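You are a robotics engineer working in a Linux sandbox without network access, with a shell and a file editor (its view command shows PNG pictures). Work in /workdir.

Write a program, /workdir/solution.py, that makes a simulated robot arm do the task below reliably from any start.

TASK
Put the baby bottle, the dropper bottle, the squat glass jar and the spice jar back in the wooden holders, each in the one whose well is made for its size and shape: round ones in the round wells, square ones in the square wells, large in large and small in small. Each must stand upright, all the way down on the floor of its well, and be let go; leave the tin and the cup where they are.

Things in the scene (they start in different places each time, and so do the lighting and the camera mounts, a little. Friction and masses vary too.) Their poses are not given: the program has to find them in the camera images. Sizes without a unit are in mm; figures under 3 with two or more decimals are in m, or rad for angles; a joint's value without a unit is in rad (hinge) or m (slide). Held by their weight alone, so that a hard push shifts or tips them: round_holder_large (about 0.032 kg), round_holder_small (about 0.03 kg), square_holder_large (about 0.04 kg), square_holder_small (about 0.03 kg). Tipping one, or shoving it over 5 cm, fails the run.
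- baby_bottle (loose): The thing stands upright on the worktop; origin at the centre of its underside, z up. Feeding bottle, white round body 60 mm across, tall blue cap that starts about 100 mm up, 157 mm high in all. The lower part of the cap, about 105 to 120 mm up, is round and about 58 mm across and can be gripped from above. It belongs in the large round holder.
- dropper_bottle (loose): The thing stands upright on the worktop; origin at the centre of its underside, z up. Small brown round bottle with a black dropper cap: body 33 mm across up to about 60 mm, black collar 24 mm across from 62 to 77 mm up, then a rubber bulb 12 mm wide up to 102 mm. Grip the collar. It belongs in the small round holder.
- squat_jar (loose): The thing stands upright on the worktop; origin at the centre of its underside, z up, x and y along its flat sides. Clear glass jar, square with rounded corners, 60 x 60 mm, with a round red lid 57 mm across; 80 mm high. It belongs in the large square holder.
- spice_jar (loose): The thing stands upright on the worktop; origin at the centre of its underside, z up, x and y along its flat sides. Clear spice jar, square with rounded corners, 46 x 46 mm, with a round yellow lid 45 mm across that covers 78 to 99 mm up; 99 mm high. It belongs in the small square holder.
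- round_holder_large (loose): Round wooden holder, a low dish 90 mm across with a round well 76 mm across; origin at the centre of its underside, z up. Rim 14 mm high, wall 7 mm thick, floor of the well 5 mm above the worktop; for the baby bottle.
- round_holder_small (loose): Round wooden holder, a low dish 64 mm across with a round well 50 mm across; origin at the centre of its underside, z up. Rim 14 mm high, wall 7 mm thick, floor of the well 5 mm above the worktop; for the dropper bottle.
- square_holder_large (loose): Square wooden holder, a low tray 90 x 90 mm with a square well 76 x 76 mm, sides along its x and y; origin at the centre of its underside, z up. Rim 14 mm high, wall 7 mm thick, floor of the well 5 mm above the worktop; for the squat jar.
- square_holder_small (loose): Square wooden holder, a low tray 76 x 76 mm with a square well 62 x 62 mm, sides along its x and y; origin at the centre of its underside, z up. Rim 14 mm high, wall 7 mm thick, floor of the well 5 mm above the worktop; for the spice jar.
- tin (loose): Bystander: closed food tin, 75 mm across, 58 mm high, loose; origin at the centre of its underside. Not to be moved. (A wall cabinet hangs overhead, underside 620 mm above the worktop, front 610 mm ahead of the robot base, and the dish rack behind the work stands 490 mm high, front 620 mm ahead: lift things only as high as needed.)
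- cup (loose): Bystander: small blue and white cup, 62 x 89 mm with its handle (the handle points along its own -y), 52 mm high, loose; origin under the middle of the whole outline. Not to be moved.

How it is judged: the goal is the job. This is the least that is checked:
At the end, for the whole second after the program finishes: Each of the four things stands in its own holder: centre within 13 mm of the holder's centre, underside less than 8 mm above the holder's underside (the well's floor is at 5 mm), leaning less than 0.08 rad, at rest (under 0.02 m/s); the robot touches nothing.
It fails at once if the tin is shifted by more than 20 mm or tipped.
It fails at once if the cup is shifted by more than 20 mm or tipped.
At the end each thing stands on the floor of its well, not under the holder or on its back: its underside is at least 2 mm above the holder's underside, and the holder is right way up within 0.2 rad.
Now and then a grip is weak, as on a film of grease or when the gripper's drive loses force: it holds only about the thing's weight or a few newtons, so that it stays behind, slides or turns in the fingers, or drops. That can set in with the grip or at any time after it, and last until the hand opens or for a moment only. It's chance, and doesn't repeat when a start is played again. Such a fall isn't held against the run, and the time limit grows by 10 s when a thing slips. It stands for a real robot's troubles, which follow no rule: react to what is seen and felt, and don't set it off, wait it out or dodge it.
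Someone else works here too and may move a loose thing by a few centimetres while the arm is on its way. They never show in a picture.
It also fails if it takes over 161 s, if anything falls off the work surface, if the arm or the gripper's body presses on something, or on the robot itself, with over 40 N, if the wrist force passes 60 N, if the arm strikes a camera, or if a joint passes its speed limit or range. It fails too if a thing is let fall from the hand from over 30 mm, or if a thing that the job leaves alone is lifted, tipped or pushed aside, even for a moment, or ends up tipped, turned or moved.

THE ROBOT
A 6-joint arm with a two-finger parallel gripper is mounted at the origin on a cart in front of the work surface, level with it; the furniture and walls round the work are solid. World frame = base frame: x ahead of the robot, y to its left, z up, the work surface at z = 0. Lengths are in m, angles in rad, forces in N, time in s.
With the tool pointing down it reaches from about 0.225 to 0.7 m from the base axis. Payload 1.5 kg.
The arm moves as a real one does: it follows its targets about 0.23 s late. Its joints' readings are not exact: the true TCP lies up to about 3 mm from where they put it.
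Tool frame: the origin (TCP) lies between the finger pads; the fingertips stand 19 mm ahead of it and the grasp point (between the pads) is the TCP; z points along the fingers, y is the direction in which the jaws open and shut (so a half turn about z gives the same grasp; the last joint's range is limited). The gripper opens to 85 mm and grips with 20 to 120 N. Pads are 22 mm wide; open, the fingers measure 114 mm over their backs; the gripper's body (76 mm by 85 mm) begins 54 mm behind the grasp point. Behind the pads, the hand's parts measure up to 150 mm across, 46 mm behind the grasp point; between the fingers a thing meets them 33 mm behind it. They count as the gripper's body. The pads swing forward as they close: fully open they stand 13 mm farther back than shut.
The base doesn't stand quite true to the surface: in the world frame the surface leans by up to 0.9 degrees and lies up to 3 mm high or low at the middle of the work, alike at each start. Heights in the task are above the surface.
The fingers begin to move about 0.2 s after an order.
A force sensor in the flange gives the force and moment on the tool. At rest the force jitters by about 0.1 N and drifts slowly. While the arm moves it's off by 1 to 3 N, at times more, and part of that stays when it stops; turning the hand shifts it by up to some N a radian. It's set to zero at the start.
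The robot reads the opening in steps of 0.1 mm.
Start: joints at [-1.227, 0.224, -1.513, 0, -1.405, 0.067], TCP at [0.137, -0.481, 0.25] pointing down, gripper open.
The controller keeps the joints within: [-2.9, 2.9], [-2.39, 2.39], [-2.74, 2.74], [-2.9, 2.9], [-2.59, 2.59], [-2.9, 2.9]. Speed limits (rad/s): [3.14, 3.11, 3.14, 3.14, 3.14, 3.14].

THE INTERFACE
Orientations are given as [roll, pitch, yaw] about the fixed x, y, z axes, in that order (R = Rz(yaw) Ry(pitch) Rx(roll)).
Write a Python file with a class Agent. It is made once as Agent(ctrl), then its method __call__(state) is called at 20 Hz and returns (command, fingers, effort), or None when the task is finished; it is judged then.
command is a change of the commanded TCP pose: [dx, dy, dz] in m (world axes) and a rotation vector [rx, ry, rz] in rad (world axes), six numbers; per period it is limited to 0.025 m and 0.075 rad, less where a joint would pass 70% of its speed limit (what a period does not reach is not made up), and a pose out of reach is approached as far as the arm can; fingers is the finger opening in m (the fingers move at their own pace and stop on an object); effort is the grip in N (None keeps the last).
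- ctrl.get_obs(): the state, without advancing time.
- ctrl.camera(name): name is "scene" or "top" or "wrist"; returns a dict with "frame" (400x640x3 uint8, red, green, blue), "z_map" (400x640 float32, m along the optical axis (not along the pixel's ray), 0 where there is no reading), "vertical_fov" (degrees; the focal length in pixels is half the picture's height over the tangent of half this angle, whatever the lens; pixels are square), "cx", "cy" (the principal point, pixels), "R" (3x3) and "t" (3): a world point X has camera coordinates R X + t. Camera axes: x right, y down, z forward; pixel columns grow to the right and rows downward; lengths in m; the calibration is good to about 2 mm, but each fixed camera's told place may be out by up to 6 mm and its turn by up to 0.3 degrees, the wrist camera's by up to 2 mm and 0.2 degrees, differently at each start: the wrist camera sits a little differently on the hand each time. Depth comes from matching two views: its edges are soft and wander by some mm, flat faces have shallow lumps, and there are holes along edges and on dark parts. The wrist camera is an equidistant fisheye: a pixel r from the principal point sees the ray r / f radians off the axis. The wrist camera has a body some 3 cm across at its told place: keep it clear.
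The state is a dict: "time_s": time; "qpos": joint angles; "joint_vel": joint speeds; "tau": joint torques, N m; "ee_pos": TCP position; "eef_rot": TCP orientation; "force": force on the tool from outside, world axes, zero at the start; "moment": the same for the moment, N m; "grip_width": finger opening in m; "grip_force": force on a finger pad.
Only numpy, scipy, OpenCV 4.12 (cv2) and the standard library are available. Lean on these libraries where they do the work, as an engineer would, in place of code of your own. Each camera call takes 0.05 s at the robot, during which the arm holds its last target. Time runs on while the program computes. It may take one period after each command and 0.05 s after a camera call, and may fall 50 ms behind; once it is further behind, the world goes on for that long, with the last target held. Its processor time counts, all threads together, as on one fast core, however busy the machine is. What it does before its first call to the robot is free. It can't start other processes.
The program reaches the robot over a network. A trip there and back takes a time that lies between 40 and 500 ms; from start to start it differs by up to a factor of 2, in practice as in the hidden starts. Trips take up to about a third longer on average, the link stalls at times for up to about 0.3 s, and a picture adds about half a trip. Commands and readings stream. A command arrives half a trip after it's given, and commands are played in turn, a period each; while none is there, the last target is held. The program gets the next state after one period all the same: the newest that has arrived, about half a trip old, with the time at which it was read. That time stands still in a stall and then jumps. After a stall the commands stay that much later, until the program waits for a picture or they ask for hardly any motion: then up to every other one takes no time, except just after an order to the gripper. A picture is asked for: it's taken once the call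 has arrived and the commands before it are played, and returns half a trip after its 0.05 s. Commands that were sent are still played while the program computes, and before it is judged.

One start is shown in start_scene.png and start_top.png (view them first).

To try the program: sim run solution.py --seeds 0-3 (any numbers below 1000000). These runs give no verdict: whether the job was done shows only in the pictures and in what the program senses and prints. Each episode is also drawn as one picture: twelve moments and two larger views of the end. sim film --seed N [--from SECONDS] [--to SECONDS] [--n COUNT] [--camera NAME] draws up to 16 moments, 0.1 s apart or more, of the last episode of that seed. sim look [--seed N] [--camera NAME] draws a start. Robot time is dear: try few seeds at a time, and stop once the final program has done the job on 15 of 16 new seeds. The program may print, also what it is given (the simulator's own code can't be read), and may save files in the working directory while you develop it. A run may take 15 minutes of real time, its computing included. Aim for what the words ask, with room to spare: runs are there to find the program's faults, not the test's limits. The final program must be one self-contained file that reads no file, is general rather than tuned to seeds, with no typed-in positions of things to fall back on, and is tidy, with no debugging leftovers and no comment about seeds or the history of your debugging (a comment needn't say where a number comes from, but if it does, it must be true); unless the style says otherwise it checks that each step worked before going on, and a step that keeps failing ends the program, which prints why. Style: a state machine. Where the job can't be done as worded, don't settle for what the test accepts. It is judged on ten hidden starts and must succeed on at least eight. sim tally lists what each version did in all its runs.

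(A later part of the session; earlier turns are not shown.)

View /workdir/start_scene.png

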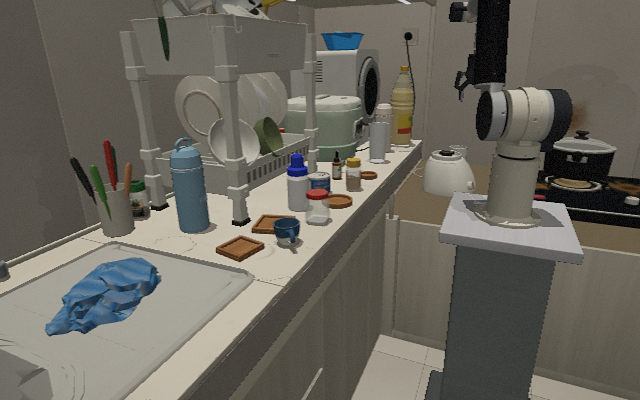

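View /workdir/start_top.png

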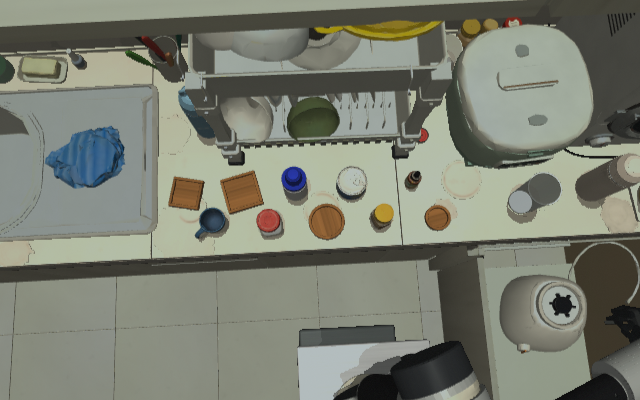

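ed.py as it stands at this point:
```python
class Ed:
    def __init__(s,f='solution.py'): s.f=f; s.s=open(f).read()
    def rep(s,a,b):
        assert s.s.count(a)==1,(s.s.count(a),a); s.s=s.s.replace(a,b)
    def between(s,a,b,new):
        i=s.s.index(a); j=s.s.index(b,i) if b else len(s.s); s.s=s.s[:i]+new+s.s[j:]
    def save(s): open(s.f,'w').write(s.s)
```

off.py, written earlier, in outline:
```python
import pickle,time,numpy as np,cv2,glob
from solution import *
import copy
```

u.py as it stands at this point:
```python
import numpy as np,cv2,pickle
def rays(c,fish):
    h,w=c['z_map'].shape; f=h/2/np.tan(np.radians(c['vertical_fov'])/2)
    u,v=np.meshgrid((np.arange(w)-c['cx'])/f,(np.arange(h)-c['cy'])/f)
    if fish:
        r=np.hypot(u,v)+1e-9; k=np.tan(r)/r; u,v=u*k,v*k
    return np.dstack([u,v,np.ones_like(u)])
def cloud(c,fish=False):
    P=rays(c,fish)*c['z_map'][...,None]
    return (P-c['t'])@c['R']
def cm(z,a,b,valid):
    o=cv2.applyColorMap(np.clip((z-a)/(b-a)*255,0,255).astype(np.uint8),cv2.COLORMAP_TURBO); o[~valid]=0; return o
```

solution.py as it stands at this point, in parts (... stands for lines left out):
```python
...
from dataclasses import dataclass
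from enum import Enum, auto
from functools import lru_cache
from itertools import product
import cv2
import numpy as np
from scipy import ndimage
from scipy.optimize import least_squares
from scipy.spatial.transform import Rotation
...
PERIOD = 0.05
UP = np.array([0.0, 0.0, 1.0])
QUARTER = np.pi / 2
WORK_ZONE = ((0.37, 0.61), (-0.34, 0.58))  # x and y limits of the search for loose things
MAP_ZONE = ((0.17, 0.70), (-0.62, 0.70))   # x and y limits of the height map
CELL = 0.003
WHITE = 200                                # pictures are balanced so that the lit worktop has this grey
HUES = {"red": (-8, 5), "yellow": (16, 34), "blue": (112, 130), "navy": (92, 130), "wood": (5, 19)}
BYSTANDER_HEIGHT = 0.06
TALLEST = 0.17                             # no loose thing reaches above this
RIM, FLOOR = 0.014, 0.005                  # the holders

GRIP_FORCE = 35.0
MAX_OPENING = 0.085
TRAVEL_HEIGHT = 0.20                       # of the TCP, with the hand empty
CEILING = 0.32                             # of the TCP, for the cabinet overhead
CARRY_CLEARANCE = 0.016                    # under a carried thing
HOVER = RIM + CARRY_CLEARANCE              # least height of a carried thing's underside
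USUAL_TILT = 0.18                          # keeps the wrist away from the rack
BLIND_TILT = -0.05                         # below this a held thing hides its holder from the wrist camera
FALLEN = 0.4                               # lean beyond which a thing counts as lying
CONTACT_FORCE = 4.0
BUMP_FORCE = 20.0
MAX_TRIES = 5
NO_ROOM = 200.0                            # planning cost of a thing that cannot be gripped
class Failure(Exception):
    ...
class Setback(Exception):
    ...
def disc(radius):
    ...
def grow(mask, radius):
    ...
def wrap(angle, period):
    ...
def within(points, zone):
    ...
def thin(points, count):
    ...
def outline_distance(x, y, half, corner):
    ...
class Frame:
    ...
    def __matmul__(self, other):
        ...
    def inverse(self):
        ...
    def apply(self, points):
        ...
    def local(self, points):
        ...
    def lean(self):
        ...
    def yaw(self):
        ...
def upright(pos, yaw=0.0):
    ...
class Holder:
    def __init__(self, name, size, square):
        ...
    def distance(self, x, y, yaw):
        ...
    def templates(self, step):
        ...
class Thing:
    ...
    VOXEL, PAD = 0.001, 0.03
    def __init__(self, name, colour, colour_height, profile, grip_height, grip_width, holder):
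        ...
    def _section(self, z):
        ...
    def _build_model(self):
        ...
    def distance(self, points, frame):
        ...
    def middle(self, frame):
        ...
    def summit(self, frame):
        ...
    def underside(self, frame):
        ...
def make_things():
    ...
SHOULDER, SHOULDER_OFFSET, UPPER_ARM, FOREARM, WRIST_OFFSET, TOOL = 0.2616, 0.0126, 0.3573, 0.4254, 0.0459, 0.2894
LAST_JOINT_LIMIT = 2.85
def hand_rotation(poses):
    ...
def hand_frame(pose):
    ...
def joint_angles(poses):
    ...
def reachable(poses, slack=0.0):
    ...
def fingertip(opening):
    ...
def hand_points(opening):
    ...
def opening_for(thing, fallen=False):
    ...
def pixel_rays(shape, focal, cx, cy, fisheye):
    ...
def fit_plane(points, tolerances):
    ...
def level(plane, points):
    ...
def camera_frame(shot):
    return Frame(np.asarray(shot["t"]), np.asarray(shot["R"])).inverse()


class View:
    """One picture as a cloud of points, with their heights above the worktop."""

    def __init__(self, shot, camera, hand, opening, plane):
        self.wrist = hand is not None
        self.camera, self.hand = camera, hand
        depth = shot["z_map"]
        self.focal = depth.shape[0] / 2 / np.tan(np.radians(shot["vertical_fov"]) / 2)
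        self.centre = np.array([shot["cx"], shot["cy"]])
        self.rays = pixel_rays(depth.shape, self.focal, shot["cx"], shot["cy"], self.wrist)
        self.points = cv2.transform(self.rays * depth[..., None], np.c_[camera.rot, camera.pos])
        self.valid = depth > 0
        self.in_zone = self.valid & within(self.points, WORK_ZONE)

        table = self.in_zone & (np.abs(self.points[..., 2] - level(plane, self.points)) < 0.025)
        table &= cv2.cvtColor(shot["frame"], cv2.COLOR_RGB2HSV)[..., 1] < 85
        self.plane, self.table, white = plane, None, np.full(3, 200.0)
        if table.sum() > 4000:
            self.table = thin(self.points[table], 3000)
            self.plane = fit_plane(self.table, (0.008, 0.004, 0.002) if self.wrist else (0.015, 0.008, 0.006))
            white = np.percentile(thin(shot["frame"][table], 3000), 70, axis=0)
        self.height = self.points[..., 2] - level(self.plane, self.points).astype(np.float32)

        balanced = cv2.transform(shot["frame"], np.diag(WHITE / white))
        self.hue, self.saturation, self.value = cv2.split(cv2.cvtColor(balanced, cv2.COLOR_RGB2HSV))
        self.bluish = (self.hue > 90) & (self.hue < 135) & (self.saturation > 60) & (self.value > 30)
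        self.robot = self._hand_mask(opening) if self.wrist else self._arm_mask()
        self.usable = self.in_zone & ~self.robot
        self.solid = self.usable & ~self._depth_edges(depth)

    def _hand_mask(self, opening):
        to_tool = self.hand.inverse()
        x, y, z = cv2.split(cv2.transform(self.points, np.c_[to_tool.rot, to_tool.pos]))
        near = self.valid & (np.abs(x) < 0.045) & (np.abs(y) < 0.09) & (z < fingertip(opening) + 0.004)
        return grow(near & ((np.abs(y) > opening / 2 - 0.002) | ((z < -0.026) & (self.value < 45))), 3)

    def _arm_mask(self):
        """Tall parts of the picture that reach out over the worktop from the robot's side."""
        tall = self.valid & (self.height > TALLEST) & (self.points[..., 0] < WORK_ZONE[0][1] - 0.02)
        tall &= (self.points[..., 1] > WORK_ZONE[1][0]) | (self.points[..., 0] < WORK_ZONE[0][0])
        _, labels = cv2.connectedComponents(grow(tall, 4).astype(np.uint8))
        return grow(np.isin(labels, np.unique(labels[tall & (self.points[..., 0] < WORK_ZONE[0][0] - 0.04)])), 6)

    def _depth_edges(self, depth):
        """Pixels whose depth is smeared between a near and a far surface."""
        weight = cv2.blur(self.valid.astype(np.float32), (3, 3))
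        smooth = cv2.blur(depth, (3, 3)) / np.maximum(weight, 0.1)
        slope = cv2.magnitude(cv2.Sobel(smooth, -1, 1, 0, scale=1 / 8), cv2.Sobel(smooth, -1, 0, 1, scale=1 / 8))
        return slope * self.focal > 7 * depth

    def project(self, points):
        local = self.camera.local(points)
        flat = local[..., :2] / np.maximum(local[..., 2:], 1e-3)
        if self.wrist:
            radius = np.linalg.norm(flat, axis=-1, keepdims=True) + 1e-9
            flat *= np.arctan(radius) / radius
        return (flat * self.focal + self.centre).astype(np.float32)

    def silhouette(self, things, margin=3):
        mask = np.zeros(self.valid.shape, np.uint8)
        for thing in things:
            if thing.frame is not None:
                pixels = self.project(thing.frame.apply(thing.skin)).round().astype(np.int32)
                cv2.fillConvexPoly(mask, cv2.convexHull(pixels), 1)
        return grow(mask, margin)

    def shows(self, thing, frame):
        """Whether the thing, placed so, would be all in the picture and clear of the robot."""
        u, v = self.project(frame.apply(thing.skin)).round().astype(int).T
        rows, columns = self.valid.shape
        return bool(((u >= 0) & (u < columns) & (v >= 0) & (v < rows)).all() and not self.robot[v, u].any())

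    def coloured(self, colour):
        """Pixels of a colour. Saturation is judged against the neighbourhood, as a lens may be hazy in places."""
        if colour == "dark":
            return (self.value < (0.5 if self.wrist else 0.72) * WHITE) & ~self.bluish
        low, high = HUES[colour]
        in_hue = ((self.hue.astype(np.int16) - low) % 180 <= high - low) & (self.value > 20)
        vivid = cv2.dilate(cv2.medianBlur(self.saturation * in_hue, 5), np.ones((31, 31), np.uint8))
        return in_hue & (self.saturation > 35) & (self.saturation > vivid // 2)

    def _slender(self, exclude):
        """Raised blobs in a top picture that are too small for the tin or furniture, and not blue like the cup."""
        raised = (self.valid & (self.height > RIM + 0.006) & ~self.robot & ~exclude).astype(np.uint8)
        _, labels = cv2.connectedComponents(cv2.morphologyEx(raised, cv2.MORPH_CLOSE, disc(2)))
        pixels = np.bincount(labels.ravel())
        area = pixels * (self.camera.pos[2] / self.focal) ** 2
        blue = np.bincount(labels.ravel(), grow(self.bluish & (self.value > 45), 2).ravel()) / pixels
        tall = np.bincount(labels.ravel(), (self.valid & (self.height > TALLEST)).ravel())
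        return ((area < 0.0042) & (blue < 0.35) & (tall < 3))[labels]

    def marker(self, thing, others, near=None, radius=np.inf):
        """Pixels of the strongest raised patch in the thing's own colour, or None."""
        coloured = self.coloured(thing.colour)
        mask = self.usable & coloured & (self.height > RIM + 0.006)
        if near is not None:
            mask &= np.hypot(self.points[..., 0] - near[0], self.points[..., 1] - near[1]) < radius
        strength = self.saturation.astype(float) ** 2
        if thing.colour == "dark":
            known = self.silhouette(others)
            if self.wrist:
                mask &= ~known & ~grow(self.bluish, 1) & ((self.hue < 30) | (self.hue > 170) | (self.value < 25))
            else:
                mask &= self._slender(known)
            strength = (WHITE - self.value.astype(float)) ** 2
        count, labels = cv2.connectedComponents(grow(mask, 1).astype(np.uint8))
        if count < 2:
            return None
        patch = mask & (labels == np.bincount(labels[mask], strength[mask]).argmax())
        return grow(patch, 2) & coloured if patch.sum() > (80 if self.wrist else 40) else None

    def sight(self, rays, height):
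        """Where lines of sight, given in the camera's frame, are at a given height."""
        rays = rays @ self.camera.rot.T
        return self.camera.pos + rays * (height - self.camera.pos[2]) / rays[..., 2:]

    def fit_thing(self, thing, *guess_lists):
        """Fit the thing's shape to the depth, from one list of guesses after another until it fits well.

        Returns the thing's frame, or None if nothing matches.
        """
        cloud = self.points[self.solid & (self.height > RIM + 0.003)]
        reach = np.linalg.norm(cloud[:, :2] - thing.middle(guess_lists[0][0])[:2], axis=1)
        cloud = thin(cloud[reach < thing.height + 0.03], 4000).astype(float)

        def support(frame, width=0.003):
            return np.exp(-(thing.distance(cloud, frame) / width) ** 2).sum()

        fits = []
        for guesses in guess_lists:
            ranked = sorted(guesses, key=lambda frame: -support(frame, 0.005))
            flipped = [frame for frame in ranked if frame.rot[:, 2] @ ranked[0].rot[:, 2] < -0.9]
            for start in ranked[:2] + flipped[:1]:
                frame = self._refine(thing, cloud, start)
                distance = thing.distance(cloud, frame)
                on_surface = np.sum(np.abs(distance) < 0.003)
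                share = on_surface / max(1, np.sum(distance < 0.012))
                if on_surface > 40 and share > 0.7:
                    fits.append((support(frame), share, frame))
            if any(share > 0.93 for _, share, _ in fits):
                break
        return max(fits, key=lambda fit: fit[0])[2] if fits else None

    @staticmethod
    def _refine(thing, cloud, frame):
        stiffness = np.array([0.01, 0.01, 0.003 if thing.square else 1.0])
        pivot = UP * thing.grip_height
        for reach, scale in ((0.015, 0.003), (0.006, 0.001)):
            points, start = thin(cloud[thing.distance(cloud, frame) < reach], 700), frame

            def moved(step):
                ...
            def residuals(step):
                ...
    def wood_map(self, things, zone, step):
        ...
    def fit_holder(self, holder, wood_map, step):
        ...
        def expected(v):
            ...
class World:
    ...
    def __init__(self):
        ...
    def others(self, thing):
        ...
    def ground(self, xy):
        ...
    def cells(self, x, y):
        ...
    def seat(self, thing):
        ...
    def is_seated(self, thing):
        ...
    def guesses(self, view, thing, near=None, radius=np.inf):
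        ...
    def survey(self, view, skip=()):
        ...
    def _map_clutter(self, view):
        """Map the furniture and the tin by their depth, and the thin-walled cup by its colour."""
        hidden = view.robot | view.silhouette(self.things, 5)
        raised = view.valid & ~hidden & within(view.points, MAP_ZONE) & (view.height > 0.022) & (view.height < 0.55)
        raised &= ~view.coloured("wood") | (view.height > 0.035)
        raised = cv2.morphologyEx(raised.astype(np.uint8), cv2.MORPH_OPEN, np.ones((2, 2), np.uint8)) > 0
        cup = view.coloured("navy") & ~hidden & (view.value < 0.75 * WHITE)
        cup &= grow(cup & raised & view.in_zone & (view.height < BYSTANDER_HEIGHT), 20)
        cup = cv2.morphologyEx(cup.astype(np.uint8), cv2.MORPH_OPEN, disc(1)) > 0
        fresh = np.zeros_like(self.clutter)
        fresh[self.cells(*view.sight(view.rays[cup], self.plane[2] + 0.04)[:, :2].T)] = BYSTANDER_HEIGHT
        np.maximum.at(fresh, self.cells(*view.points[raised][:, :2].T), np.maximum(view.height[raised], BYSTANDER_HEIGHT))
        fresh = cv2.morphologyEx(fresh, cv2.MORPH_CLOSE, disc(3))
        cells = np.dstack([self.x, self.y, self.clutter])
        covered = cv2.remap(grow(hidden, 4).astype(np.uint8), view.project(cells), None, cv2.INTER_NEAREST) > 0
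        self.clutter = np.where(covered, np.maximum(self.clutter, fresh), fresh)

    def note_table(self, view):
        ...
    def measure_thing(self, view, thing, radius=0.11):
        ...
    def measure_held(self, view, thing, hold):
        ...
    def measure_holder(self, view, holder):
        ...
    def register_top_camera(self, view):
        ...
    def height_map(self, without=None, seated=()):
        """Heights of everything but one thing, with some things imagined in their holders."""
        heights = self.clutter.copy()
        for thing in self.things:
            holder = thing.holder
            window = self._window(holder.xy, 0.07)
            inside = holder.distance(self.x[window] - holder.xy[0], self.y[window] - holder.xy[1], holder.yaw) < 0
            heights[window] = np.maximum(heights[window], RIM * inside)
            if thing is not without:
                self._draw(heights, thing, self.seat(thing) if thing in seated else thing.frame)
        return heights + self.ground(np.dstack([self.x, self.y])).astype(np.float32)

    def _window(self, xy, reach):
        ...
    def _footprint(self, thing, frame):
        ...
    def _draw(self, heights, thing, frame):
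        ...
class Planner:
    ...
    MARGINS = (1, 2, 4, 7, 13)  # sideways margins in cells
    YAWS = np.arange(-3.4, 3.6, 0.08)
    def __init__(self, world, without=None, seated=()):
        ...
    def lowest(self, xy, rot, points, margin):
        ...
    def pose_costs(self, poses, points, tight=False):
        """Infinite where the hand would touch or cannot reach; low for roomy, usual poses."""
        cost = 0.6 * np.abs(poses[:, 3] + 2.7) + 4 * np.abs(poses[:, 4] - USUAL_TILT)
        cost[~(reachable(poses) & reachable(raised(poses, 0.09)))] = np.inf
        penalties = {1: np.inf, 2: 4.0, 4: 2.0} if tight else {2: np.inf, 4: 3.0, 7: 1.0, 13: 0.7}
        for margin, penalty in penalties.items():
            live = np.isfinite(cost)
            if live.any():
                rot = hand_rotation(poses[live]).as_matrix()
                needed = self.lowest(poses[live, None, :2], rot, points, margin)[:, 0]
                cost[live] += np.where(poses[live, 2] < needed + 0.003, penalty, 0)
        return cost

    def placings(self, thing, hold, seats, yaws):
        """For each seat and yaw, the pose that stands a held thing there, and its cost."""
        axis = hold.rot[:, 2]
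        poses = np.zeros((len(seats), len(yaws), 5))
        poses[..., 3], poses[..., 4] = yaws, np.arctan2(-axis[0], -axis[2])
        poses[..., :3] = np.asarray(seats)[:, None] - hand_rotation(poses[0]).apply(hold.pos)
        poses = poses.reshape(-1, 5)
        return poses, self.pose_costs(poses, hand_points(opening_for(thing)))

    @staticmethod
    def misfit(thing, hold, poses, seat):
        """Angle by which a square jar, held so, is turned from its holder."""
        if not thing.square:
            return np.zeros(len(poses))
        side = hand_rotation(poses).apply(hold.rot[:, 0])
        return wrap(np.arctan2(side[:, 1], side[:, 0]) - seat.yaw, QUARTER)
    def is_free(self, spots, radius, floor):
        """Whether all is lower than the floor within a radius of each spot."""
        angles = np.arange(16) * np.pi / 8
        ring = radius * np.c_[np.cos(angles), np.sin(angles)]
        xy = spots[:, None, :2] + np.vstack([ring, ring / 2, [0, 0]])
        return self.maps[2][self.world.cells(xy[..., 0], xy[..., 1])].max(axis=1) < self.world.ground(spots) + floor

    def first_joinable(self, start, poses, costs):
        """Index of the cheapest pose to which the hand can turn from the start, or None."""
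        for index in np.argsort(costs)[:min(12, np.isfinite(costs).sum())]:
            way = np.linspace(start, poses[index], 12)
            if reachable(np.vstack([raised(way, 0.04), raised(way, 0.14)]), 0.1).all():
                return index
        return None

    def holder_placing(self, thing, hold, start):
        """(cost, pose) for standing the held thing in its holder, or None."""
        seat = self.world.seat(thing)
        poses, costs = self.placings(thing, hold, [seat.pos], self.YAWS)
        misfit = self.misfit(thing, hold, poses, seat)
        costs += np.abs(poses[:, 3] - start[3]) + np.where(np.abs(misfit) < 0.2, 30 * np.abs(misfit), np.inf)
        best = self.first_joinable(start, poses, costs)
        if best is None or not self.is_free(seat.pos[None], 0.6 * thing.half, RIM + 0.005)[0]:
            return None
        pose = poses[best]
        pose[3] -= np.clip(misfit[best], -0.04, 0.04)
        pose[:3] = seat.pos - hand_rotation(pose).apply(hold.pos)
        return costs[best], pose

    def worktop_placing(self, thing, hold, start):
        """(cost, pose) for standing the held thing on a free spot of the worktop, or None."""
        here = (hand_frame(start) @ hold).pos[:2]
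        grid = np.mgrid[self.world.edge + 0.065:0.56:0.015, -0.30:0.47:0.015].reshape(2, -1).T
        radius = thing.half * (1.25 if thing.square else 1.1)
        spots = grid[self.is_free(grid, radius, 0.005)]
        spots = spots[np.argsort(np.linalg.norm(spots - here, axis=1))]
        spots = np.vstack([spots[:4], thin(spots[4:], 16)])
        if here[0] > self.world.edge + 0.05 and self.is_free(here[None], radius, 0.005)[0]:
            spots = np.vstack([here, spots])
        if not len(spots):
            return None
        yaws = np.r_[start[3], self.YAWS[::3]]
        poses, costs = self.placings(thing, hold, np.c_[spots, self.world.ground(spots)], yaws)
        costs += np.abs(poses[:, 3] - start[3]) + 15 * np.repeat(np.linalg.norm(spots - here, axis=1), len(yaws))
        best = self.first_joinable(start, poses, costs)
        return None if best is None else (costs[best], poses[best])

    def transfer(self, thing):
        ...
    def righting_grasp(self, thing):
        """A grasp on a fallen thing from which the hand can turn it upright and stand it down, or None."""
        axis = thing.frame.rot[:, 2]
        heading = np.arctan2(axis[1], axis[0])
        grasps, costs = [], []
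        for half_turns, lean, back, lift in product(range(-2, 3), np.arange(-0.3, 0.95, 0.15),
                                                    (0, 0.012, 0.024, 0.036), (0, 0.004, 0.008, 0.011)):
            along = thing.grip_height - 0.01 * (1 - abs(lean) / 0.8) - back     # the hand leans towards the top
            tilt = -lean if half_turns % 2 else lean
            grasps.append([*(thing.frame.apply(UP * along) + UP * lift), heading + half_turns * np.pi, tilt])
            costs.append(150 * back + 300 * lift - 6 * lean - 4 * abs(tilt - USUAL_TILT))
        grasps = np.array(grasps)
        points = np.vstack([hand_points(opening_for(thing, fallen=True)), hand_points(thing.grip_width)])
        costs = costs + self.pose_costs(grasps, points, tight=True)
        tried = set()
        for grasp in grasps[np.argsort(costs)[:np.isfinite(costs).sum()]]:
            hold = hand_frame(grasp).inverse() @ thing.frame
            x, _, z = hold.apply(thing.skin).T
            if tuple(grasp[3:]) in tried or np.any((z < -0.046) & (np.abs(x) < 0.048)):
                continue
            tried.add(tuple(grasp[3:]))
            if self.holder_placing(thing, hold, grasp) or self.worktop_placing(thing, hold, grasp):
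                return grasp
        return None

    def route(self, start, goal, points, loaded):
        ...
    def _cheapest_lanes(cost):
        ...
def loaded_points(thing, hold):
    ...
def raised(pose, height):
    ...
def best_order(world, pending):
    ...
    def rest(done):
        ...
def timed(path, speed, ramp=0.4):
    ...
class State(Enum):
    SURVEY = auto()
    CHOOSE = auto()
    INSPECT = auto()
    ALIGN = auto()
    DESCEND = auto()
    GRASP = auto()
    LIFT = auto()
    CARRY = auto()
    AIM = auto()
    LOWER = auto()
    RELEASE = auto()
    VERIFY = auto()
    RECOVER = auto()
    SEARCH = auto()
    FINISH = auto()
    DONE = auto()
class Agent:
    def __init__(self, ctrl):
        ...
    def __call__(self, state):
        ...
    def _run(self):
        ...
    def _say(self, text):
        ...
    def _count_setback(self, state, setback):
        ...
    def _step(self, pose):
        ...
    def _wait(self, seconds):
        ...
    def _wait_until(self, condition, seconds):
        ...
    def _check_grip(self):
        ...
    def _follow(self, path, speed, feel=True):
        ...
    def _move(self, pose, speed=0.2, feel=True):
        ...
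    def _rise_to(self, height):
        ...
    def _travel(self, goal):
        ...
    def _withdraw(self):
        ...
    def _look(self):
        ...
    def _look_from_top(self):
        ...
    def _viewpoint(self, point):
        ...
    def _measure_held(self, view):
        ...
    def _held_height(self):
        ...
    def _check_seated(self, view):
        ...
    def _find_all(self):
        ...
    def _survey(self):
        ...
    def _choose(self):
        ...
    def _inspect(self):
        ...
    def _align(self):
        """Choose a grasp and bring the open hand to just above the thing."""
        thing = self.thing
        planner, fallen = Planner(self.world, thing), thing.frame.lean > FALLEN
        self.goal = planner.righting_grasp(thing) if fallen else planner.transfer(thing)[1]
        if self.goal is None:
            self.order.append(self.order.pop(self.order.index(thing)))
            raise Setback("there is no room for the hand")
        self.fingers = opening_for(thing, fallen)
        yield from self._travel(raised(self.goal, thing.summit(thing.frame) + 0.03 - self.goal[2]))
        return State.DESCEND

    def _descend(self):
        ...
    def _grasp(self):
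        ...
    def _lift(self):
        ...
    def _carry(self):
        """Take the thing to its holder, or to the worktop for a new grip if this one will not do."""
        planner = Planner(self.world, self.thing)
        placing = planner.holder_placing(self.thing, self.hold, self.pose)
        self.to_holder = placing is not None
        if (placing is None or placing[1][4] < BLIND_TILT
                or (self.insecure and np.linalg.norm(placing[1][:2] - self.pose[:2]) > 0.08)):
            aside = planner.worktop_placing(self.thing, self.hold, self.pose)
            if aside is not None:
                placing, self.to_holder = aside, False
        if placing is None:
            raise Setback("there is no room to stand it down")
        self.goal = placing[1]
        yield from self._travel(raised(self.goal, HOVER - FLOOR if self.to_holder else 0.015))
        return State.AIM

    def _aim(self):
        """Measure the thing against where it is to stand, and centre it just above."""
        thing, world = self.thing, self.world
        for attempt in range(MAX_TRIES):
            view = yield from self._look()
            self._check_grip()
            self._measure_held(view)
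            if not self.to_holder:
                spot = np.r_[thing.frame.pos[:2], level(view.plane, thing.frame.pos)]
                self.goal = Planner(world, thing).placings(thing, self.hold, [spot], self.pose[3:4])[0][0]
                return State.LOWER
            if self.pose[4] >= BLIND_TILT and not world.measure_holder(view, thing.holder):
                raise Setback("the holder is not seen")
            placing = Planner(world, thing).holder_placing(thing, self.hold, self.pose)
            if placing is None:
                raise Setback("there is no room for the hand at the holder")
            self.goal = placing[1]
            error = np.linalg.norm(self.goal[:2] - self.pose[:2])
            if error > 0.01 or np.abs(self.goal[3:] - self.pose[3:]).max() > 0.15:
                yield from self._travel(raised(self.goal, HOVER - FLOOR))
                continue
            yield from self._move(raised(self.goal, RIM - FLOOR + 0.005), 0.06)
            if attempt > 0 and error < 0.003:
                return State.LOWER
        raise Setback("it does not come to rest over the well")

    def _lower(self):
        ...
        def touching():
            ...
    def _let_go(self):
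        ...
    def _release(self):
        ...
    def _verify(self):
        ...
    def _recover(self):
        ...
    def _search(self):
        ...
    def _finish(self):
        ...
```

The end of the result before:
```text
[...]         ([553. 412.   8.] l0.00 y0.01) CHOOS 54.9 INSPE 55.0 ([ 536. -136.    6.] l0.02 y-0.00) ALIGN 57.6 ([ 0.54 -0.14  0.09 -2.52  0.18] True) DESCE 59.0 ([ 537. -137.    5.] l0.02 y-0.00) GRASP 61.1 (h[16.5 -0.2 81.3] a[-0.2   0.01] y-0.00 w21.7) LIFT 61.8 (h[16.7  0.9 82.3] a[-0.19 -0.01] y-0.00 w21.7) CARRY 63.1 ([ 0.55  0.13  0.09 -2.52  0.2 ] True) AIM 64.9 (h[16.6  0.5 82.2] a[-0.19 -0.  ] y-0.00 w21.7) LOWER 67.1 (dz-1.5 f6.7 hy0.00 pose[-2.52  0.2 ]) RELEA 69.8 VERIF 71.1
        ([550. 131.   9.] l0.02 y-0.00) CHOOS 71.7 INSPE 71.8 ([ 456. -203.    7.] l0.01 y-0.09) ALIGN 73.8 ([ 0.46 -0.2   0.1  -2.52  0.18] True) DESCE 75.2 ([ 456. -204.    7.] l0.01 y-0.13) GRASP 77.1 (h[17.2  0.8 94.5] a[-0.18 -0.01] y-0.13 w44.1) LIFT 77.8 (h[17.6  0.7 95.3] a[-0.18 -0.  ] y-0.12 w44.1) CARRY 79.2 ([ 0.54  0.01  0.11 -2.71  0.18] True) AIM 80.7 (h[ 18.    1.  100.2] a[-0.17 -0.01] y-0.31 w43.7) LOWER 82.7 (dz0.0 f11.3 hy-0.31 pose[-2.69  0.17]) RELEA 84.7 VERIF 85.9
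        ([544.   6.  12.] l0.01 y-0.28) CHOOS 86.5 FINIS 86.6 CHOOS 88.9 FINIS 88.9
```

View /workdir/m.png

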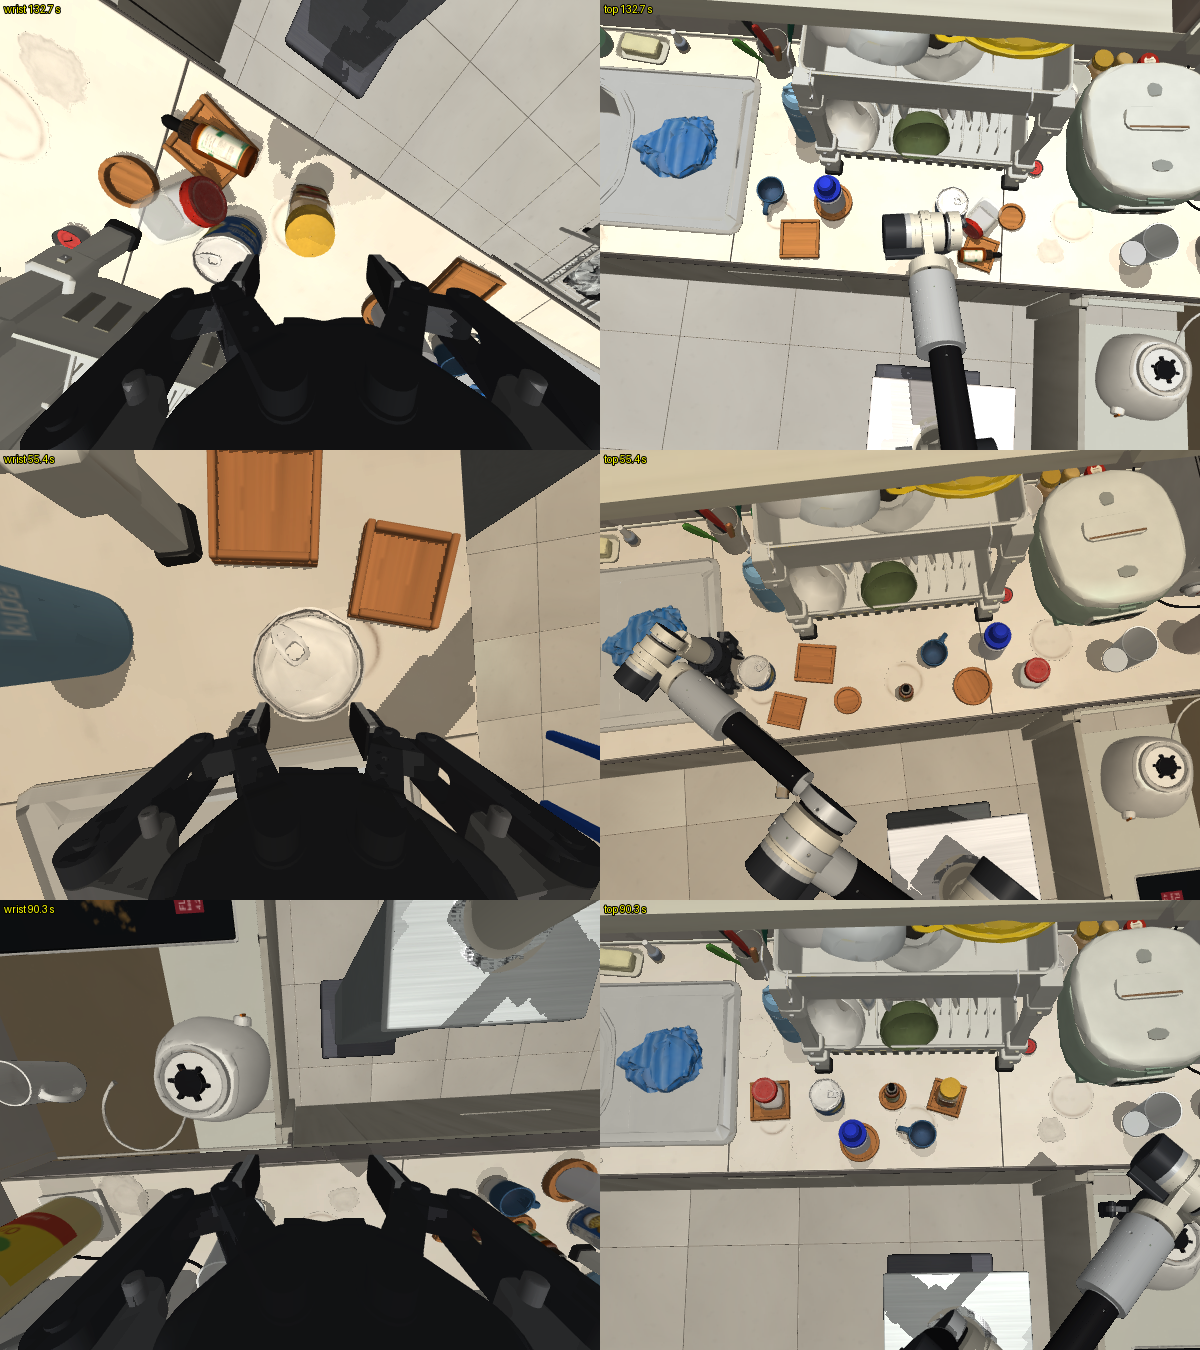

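```bash
cd /workdir; python3 - <<'E'
from ed import Ed
e=Ed()
e.rep('''                if on_surface > 40 and share > 0.7:
''','''                if on_surface > 40 and share > 0.75 and self._colour_agrees(thing, frame):
''')
e.rep('''    @staticmethod
    def _refine''','''    def _colour_agrees(self, thing, frame):
        """Whether what is seen of the lid or cap, placed so, has its colour."""
        pixels = self.solid & self.silhouette_of(thing, frame)
        points = self.points[pixels].astype(float)
        lid = (np.abs(thing.distance(points, frame)) < 0.003) & (frame.local(points)[:, 2] > thing.grip_height - 0.008)
        return lid.sum() < 30 or self.coloured(thing.colour)[pixels][lid].mean() > 0.4

    @staticmethod
    def _refine''')
e.between('    def silhouette','    def shows','''    def silhouette_of(self, thing, frame):
        hull = cv2.convexHull(self.project(frame.apply(thing.skin)).round().astype(np.int32))
        return cv2.fillConvexPoly(np.zeros(self.valid.shape, np.uint8), hull, 1) > 0

    def silhouette(self, things, margin=3):
        mask = np.zeros_like(self.valid)
        for thing in things:
            if thing.frame is not None:
                mask |= self.silhouette_of(thing, thing.frame)
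        return grow(mask, margin)

''')
e.rep('''    def coloured(self, colour):
        """Pixels of a colour. Saturation is judged against the neighbourhood, as a lens may be hazy in places."""
''','''    def coloured(self, colour):
        if colour not in self.masks:
            self.masks[colour] = self._colour_mask(colour)
        return self.masks[colour]

    def _colour_mask(self, colour):
        """Pixels of a colour. Saturation is judged against the neighbourhood, as a lens may be hazy in places."""
''')
e.rep('''        self.robot = self._hand_mask''','''        self.masks = {}
        self.robot = self._hand_mask''')
e.rep('''- hand_rotation(poses[0]).apply(hold.pos)
''','''- hand_rotation(poses[0]).apply(hold.pos)
        poses[..., 2] += thing.half * abs(axis[1])      # a sideways lean brings one edge down first
''')
e.rep('''        pose = poses[best]
        pose[3] -= np.clip(misfit[best], -0.04, 0.04)
        pose[:3] = seat.pos - hand_rotation(pose).apply(hold.pos)
        return costs[best], pose
''','''        yaw = poses[best, 3] - np.clip(misfit[best], -0.04, 0.04)
        return self.placings(thing, hold, [seat.pos], [yaw])[0][0]
''')
e.rep('not self.is_free(seat.pos[None], 0.6 * thing.half, RIM + 0.005)[0]:','not self.holder_is_free(thing):')
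e.rep('''    def first_joinable''','''    def holder_is_free(self, thing):
        return self.is_free(thing.holder.xy[None], 0.6 * thing.half, RIM + 0.005)[0]

    def first_joinable''')
e.rep('''"""(cost, pose) for standing the held thing in its holder, or None."""''','''"""The pose that stands the held thing in its holder, or None."""''')
e.rep('''"""(cost, pose) for standing the held thing on a free spot of the worktop, or None."""''','''"""The pose that stands the held thing on a free spot of the worktop, or None."""''')
e.rep('return None if best is None else (costs[best], poses[best])','return None if best is None else poses[best]')
e.rep('''            if self.holder_placing(thing, hold, grasp) or self.worktop_placing(thing, hold, grasp):''','''            if any(placing(thing, hold, grasp) is not None for placing in (self.worktop_placing, self.holder_placing)):''')
e.between('        placing = planner.holder_placing(self.thing, self.hold, self.pose)','        yield from self._travel(raised(self.goal, HOVER - FLOOR if','''        goal = planner.holder_placing(self.thing, self.hold, self.pose)
        self.to_holder = goal is not None
        askew = abs(self.hold.rot[1, 2]) > 0.13
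        if (goal is None or goal[4] < BLIND_TILT or askew
                or (self.insecure and np.linalg.norm(goal[:2] - self.pose[:2]) > 0.08)):
            aside = planner.worktop_placing(self.thing, self.hold, self.pose)
            if aside is not None:
                goal, self.to_holder = aside, False
        if goal is None:
            raise Setback("there is no room to stand it down")
        self.goal = goal
''')
e.rep('''            placing = Planner(world, thing).holder_placing(thing, self.hold, self.pose)
            if placing is None:
                raise Setback("there is no room for the hand at the holder")
            self.goal = placing[1]
''','''            self.goal = Planner(world, thing).holder_placing(thing, self.hold, self.pose)
            if self.goal is None:
                raise Setback("there is no room for the hand at the holder")
''')
e.rep('''        if self.goal is None:
            self.order.append(self.order.pop(self.order.index(thing)))
            raise Setback("there is no room for the hand")
''','''        in_the_way = any(np.linalg.norm(thing.middle(thing.frame)[:2] - other.holder.xy) < 0.06
                         for other in self.world.others(thing))
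        if self.goal is None or not (fallen or in_the_way or planner.holder_is_free(thing)):
            self.order.append(self.order.pop(self.order.index(thing)))
            self._count_setback(State.ALIGN, "no room for the hand" if self.goal is None else "its holder is blocked")
            return State.CHOOSE
''') if False else None
e.rep('''        if self.goal is None:
            self.order.append(self.order.pop(self.order.index(thing)))
            raise Setback("there is no room for the hand")
''','''        if self.goal is None or not (fallen or planner.holder_is_free(thing)):
            self.order.append(self.order.pop(self.order.index(thing)))
            self._count_setback(State.ALIGN, "no room for the hand" if self.goal is None else "its holder is blocked")
            return State.CHOOSE
''')
e.save()
E
cat > dbg.py <<'E'
from off import *
from u import cm
def load(key): return sum([pickle.load(open(g,'rb')) for g in sorted(glob.glob('d/r_%s_*'%key))],[])
def replay(key,tmax):
    P=load(key);W=fresh();mount=camera_frame(P[0]['shot']).inverse()@hand_frame(P[0]['pose'])
    for p in P[1:]:
        if p['obs']['time_s']>tmax: break
        c=camera_frame(p['shot'])
        if p['name']=='top':
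            c.pos+=W.top_shift;W.survey(View(p['shot'],c,None,0,W.plane),skip=[t for t in W.things if t.name==p['thing']]);continue
        v=View(p['shot'],c,c@mount,p['obs']['grip_width'],W.plane);W.note_table(v);th=[t for t in W.things if t.name==p['thing']][0]
        if not W.top_shift.any(): W.register_top_camera(v)
        if p['state'] in('INSPECT','RECOVER','DESCEND','VERIFY') and p['obs']['grip_width']>.03:
            r=W.measure_thing(v,th,.25);print(round(p['obs']['time_s'],1),p['state'],th.name,r,th.frame.pos.round(3),th.frame.rot[:,2].round(2))
    return W
if __name__=='__main__':
    replay('93420',18)
    W=replay('32817',15.7);th=W.things[1];pl=Planner(W,th)
    print(pl.righting_grasp(th));pl.worktop_placing=lambda t,h,g:print(g.round(3),h.pos.round(3));pl.righting_grasp(th)
    cv2.imwrite('m.png',cv2.resize(cm(W.height_map(),-.01,.2,np.ones_like(W.x,bool))[::-1,::-1],None,fx=3,fy=3,interpolation=0))
E
python3 dbg.py
```

View /workdir/m.png

```text
4.1 INSPECT spice jar True [0.541 0.144 0.003] [ 0.03 -0.02  1.  ]
6.2 DESCEND spice jar True [0.541 0.143 0.002] [ 0.02 -0.01  1.  ]
7.5 DESCEND spice jar True [0.541 0.144 0.002] [ 0.01 -0.01  1.  ]
11.4 RECOVER spice jar False [0.541 0.144 0.002] [ 0.01 -0.01  1.  ]
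14.3 RECOVER spice jar False [0.541 0.144 0.002] [ 0.01 -0.01  1.  ]
15.8 INSPECT spice jar False [0.541 0.144 0.002] [ 0.01 -0.01  1.  ]
4.2 INSPECT dropper bottle True [0.547 0.131 0.005] [ 0.04 -0.    1.  ]
6.4 DESCEND dropper bottle True [0.548 0.13  0.004] [0.01 0.01 1.  ]
7.9 DESCEND dropper bottle True [0.548 0.13  0.003] [0.01 0.02 1.  ]
14.0 RECOVER dropper bottle True [ 0.445 -0.017  0.038] [-0.04 -0.99 -0.12]
15.2 INSPECT dropper bottle True [ 0.444 -0.017  0.038] [-0.03 -0.99 -0.12]
None
[ 0.442 -0.065  0.043 -1.604  0.   ] [-0.049  0.     0.005]
[ 0.443 -0.055  0.045 -1.604  0.15 ] [-0.037  0.     0.012]
[ 0.442 -0.065  0.043  1.537 -0.   ] [ 0.049 -0.     0.005]
[ 0.443 -0.055  0.045 -1.604 -0.15 ] [-0.039  0.     0.   ]
[ 0.443 -0.055  0.045  1.537 -0.15 ] [0.037 0.    0.012]
[ 0.443 -0.055  0.045  1.537  0.15 ] [0.039 0.    0.   ]
```

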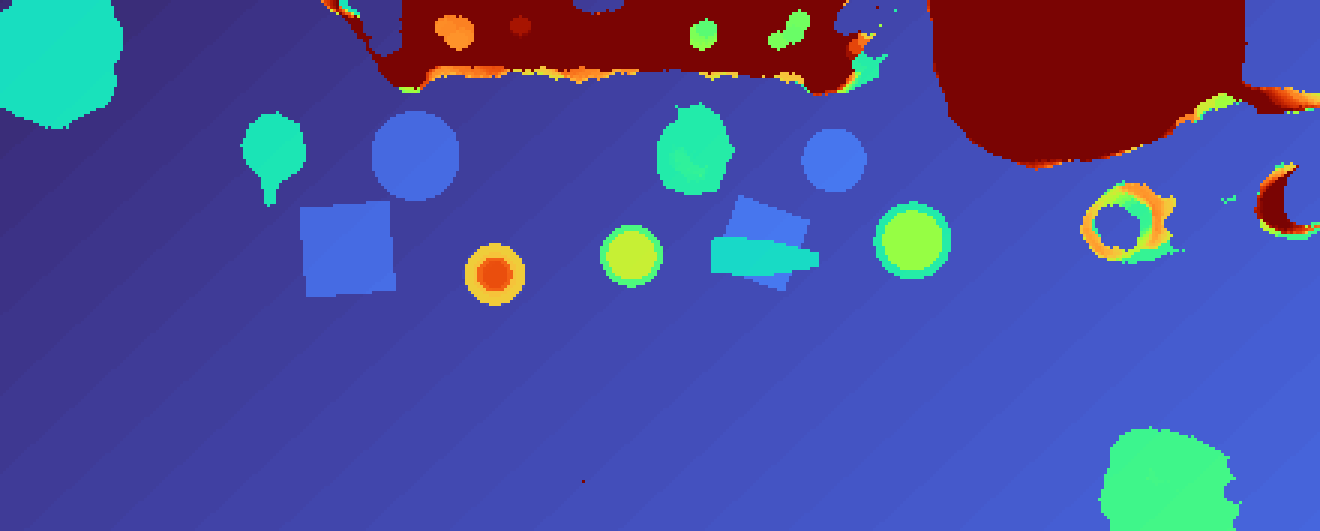

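```bash
cd /workdir; python3 - <<'E'
from ed import Ed
e=Ed()
e.rep('        raised = cv2.morphologyEx(raised.astype(np.uint8), cv2.MORPH_OPEN','        raised &= cv2.morphologyEx(raised.astype(np.uint8), cv2.MORPH_OPEN')
e.rep('''            inside = holder.distance(self.x[window] - holder.xy[0], self.y[window] - holder.xy[1], holder.yaw) < 0
            heights[window] = np.maximum(heights[window], RIM * inside)
''','''            edge = holder.distance(self.x[window] - holder.xy[0], self.y[window] - holder.xy[1], holder.yaw)
            heights[window] = np.maximum(heights[window], np.select([edge < -WALL, edge < 0], [FLOOR, RIM]))
''')
e.rep('RIM, FLOOR = 0.014, 0.005                  #','RIM, FLOOR, WALL = 0.014, 0.005, 0.007     #')
e.rep('(0, 0.004, 0.008, 0.011))','(0, 0.005, 0.009, 0.013))')
e.rep('needed + 0.003, penalty','needed + 0.002, penalty')
e.rep('spots = grid[self.is_free(grid, radius, 0.005)]','spots = grid[self.is_free(grid, radius, FLOOR / 2)]')
e.rep('radius, 0.005)[0]','radius, FLOOR / 2)[0]')
e.save()
E
python3 dbg.py | tail -12; cat > d2.py <<'E'
from dbg import *
P=load('93420');W=replay('93420',8);mount=camera_frame(P[0]['shot']).inverse()@hand_frame(P[0]['pose']);th=W.things[3]
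for p in P:
    if p['name']=='wrist' and p['obs']['time_s']>12:
        for ms,fr in ((False,upright([.47,.3,.03])),(True,Frame(np.array([.535,.379,.034]),Rotation.from_euler('ZY',[1.6,QUARTER]).as_matrix()))):
            c=camera_frame(p['shot']);v=View(p['shot'],c,c@mount,p['obs']['grip_width'],W.plane);th.frame=fr;th.measured=ms
            print(int(W.measure_thing(v,th,.25)),end='')
    elif p['obs']['time_s']>12:
        th.frame=None;W.survey(View(p['shot'],camera_frame(p['shot']),None,0,W.plane));print(' top',th.frame and th.frame.pos)
E
python3 d2.py; OMP_NUM_THREADS=1 python3 ly.py | cut -c 1-120
```

```text
7.5 DESCEND spice jar True [0.541 0.144 0.002] [ 0.01 -0.01  1.  ]
11.4 RECOVER spice jar False [0.541 0.144 0.002] [ 0.01 -0.01  1.  ]
14.3 RECOVER spice jar False [0.541 0.144 0.002] [ 0.01 -0.01  1.  ]
15.8 INSPECT spice jar False [0.541 0.144 0.002] [ 0.01 -0.01  1.  ]
4.2 INSPECT dropper bottle True [0.547 0.131 0.005] [ 0.04 -0.    1.  ]
6.4 DESCEND dropper bottle True [0.548 0.13  0.004] [0.01 0.01 1.  ]
7.9 DESCEND dropper bottle True [0.548 0.13  0.003] [0.01 0.02 1.  ]
14.0 RECOVER dropper bottle True [ 0.445 -0.017  0.038] [-0.04 -0.99 -0.12]
15.2 INSPECT dropper bottle True [ 0.444 -0.017  0.038] [-0.03 -0.99 -0.12]
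[ 0.44196794 -0.07643738  0.04383533  1.53746146 -0.9       ]
[ 0.442 -0.089  0.042 -1.604  0.   ] [-0.072  0.     0.004]
[ 0.442 -0.076  0.044  1.537 -0.9  ] [ 0.033 -0.     0.05 ]
4.1 INSPECT spice jar True [0.541 0.144 0.003] [ 0.03 -0.02  1.  ]
6.2 DESCEND spice jar True [0.541 0.143 0.002] [ 0.02 -0.01  1.  ]
7.5 DESCEND spice jar True [0.541 0.144 0.002] [ 0.01 -0.01  1.  ]
110101 top None
0101010101 top None
010101 top None
010101 top None
010101 top None
0101
Traceback (most recent call last):
  File "/workdir/ly.py", line 14, in <module>
    hold=hand_frame(g).inverse()@th.frame;p=pl.holder_placing(th,hold,g);kind='holder' if p else 'aside';p=p or pl.worktop_placing(th,hold,g)
                                                                                          ^
ValueError: The truth value of an array with more than one element is ambiguous. Use a.any() or a.all()
```

```bash
cd /workdir; python3 - <<'E'
from ed import Ed
e=Ed()
e.between('    def _colour_agrees','    @staticmethod\n    def _refine','''    def _colour_agrees(self, thing, frame):
        """Whether the lid or cap shows its colour where the frame puts it, unless it is out of sight."""
        core = frame.apply(np.array(list(product((-0.003, 0.003), (-0.003, 0.003),
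                                                 thing.height - np.linspace(0.003, 0.009, 4)))))
        u, v = self.project(core).round().astype(int).T
        rows, columns = self.valid.shape
        inside = (u >= 0) & (u < columns) & (v >= 0) & (v < rows)
        core, pixels = core[inside], (v[inside], u[inside])
        in_front = self.camera.local(core)[:, 2] - self.camera.local(self.points[pixels])[:, 2]
        visible = ~self.robot[pixels] & ~(self.valid[pixels] & (in_front > 1.5 * thing.half))
        return visible.sum() < 4 or self.coloured(thing.colour)[pixels][visible].mean() > 0.4

''')
e.between('    def silhouette_of','    def shows','''    def silhouette(self, things, margin=3):
        mask = np.zeros(self.valid.shape, np.uint8)
        for thing in things:
            if thing.frame is not None:
                pixels = self.project(thing.frame.apply(thing.skin)).round().astype(np.int32)
                cv2.fillConvexPoly(mask, cv2.convexHull(pixels), 1)
        return grow(mask, margin)

''')
e.save()
e=Ed('ly.py');e.rep("kind='holder' if p else 'aside';p=p or pl.worktop_placing(th,hold,g)","kind='ok';q=pl.worktop_placing(th,hold,g);p=(0,q if q is not None else p)");e.save()
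E
python3 d2.py; python3 -c "
from dbg import *
for k in ('32817','79259','30748'): replay(k,200)" | awk '{print $2,$3,$5}' | sort | uniq -c;  OMP_NUM_THREADS=1 python3 ly.py | cut -c 1-90
```

```text
4.1 INSPECT spice jar True [0.541 0.144 0.003] [ 0.03 -0.02  1.  ]
6.2 DESCEND spice jar True [0.541 0.143 0.002] [ 0.02 -0.01  1.  ]
7.5 DESCEND spice jar True [0.541 0.144 0.002] [ 0.01 -0.01  1.  ]
110000 top None
0000000000 top None
000000 top None
010000 top None
000000 top None
0000      9 DESCEND baby True
      6 DESCEND dropper True
     16 DESCEND spice True
     12 DESCEND squat True
      4 INSPECT baby True
      4 INSPECT dropper True
      8 INSPECT spice True
      7 INSPECT squat True
      2 RECOVER baby True
      2 RECOVER dropper True
      9 RECOVER squat True
      1 VERIFY baby False
      1 VERIFY baby True
      1 VERIFY dropper False
      1 VERIFY dropper True
      2 VERIFY spice True
      2 VERIFY squat False
baby bottle Counter({'ok': 34, 'nograsp': 4, 'badpath': 2}) 0.1 [('', 2.2), ('', 1.6), (''
dropper bottle Counter({'ok': 22, 'nograsp': 14, 'noplace': 4}) 0.1 [('', 0.2), ('', 1.6),
squat jar Counter({'ok': 25, 'nograsp': 10, 'noplace': 5}) 0.2 [('', 2.8), ('gra', -3.0), 
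spice jar Counter({'ok': 22, 'nograsp': 12, 'noplace': 5, 'badpath': 1}) 0.1 [('', -1.9),
```

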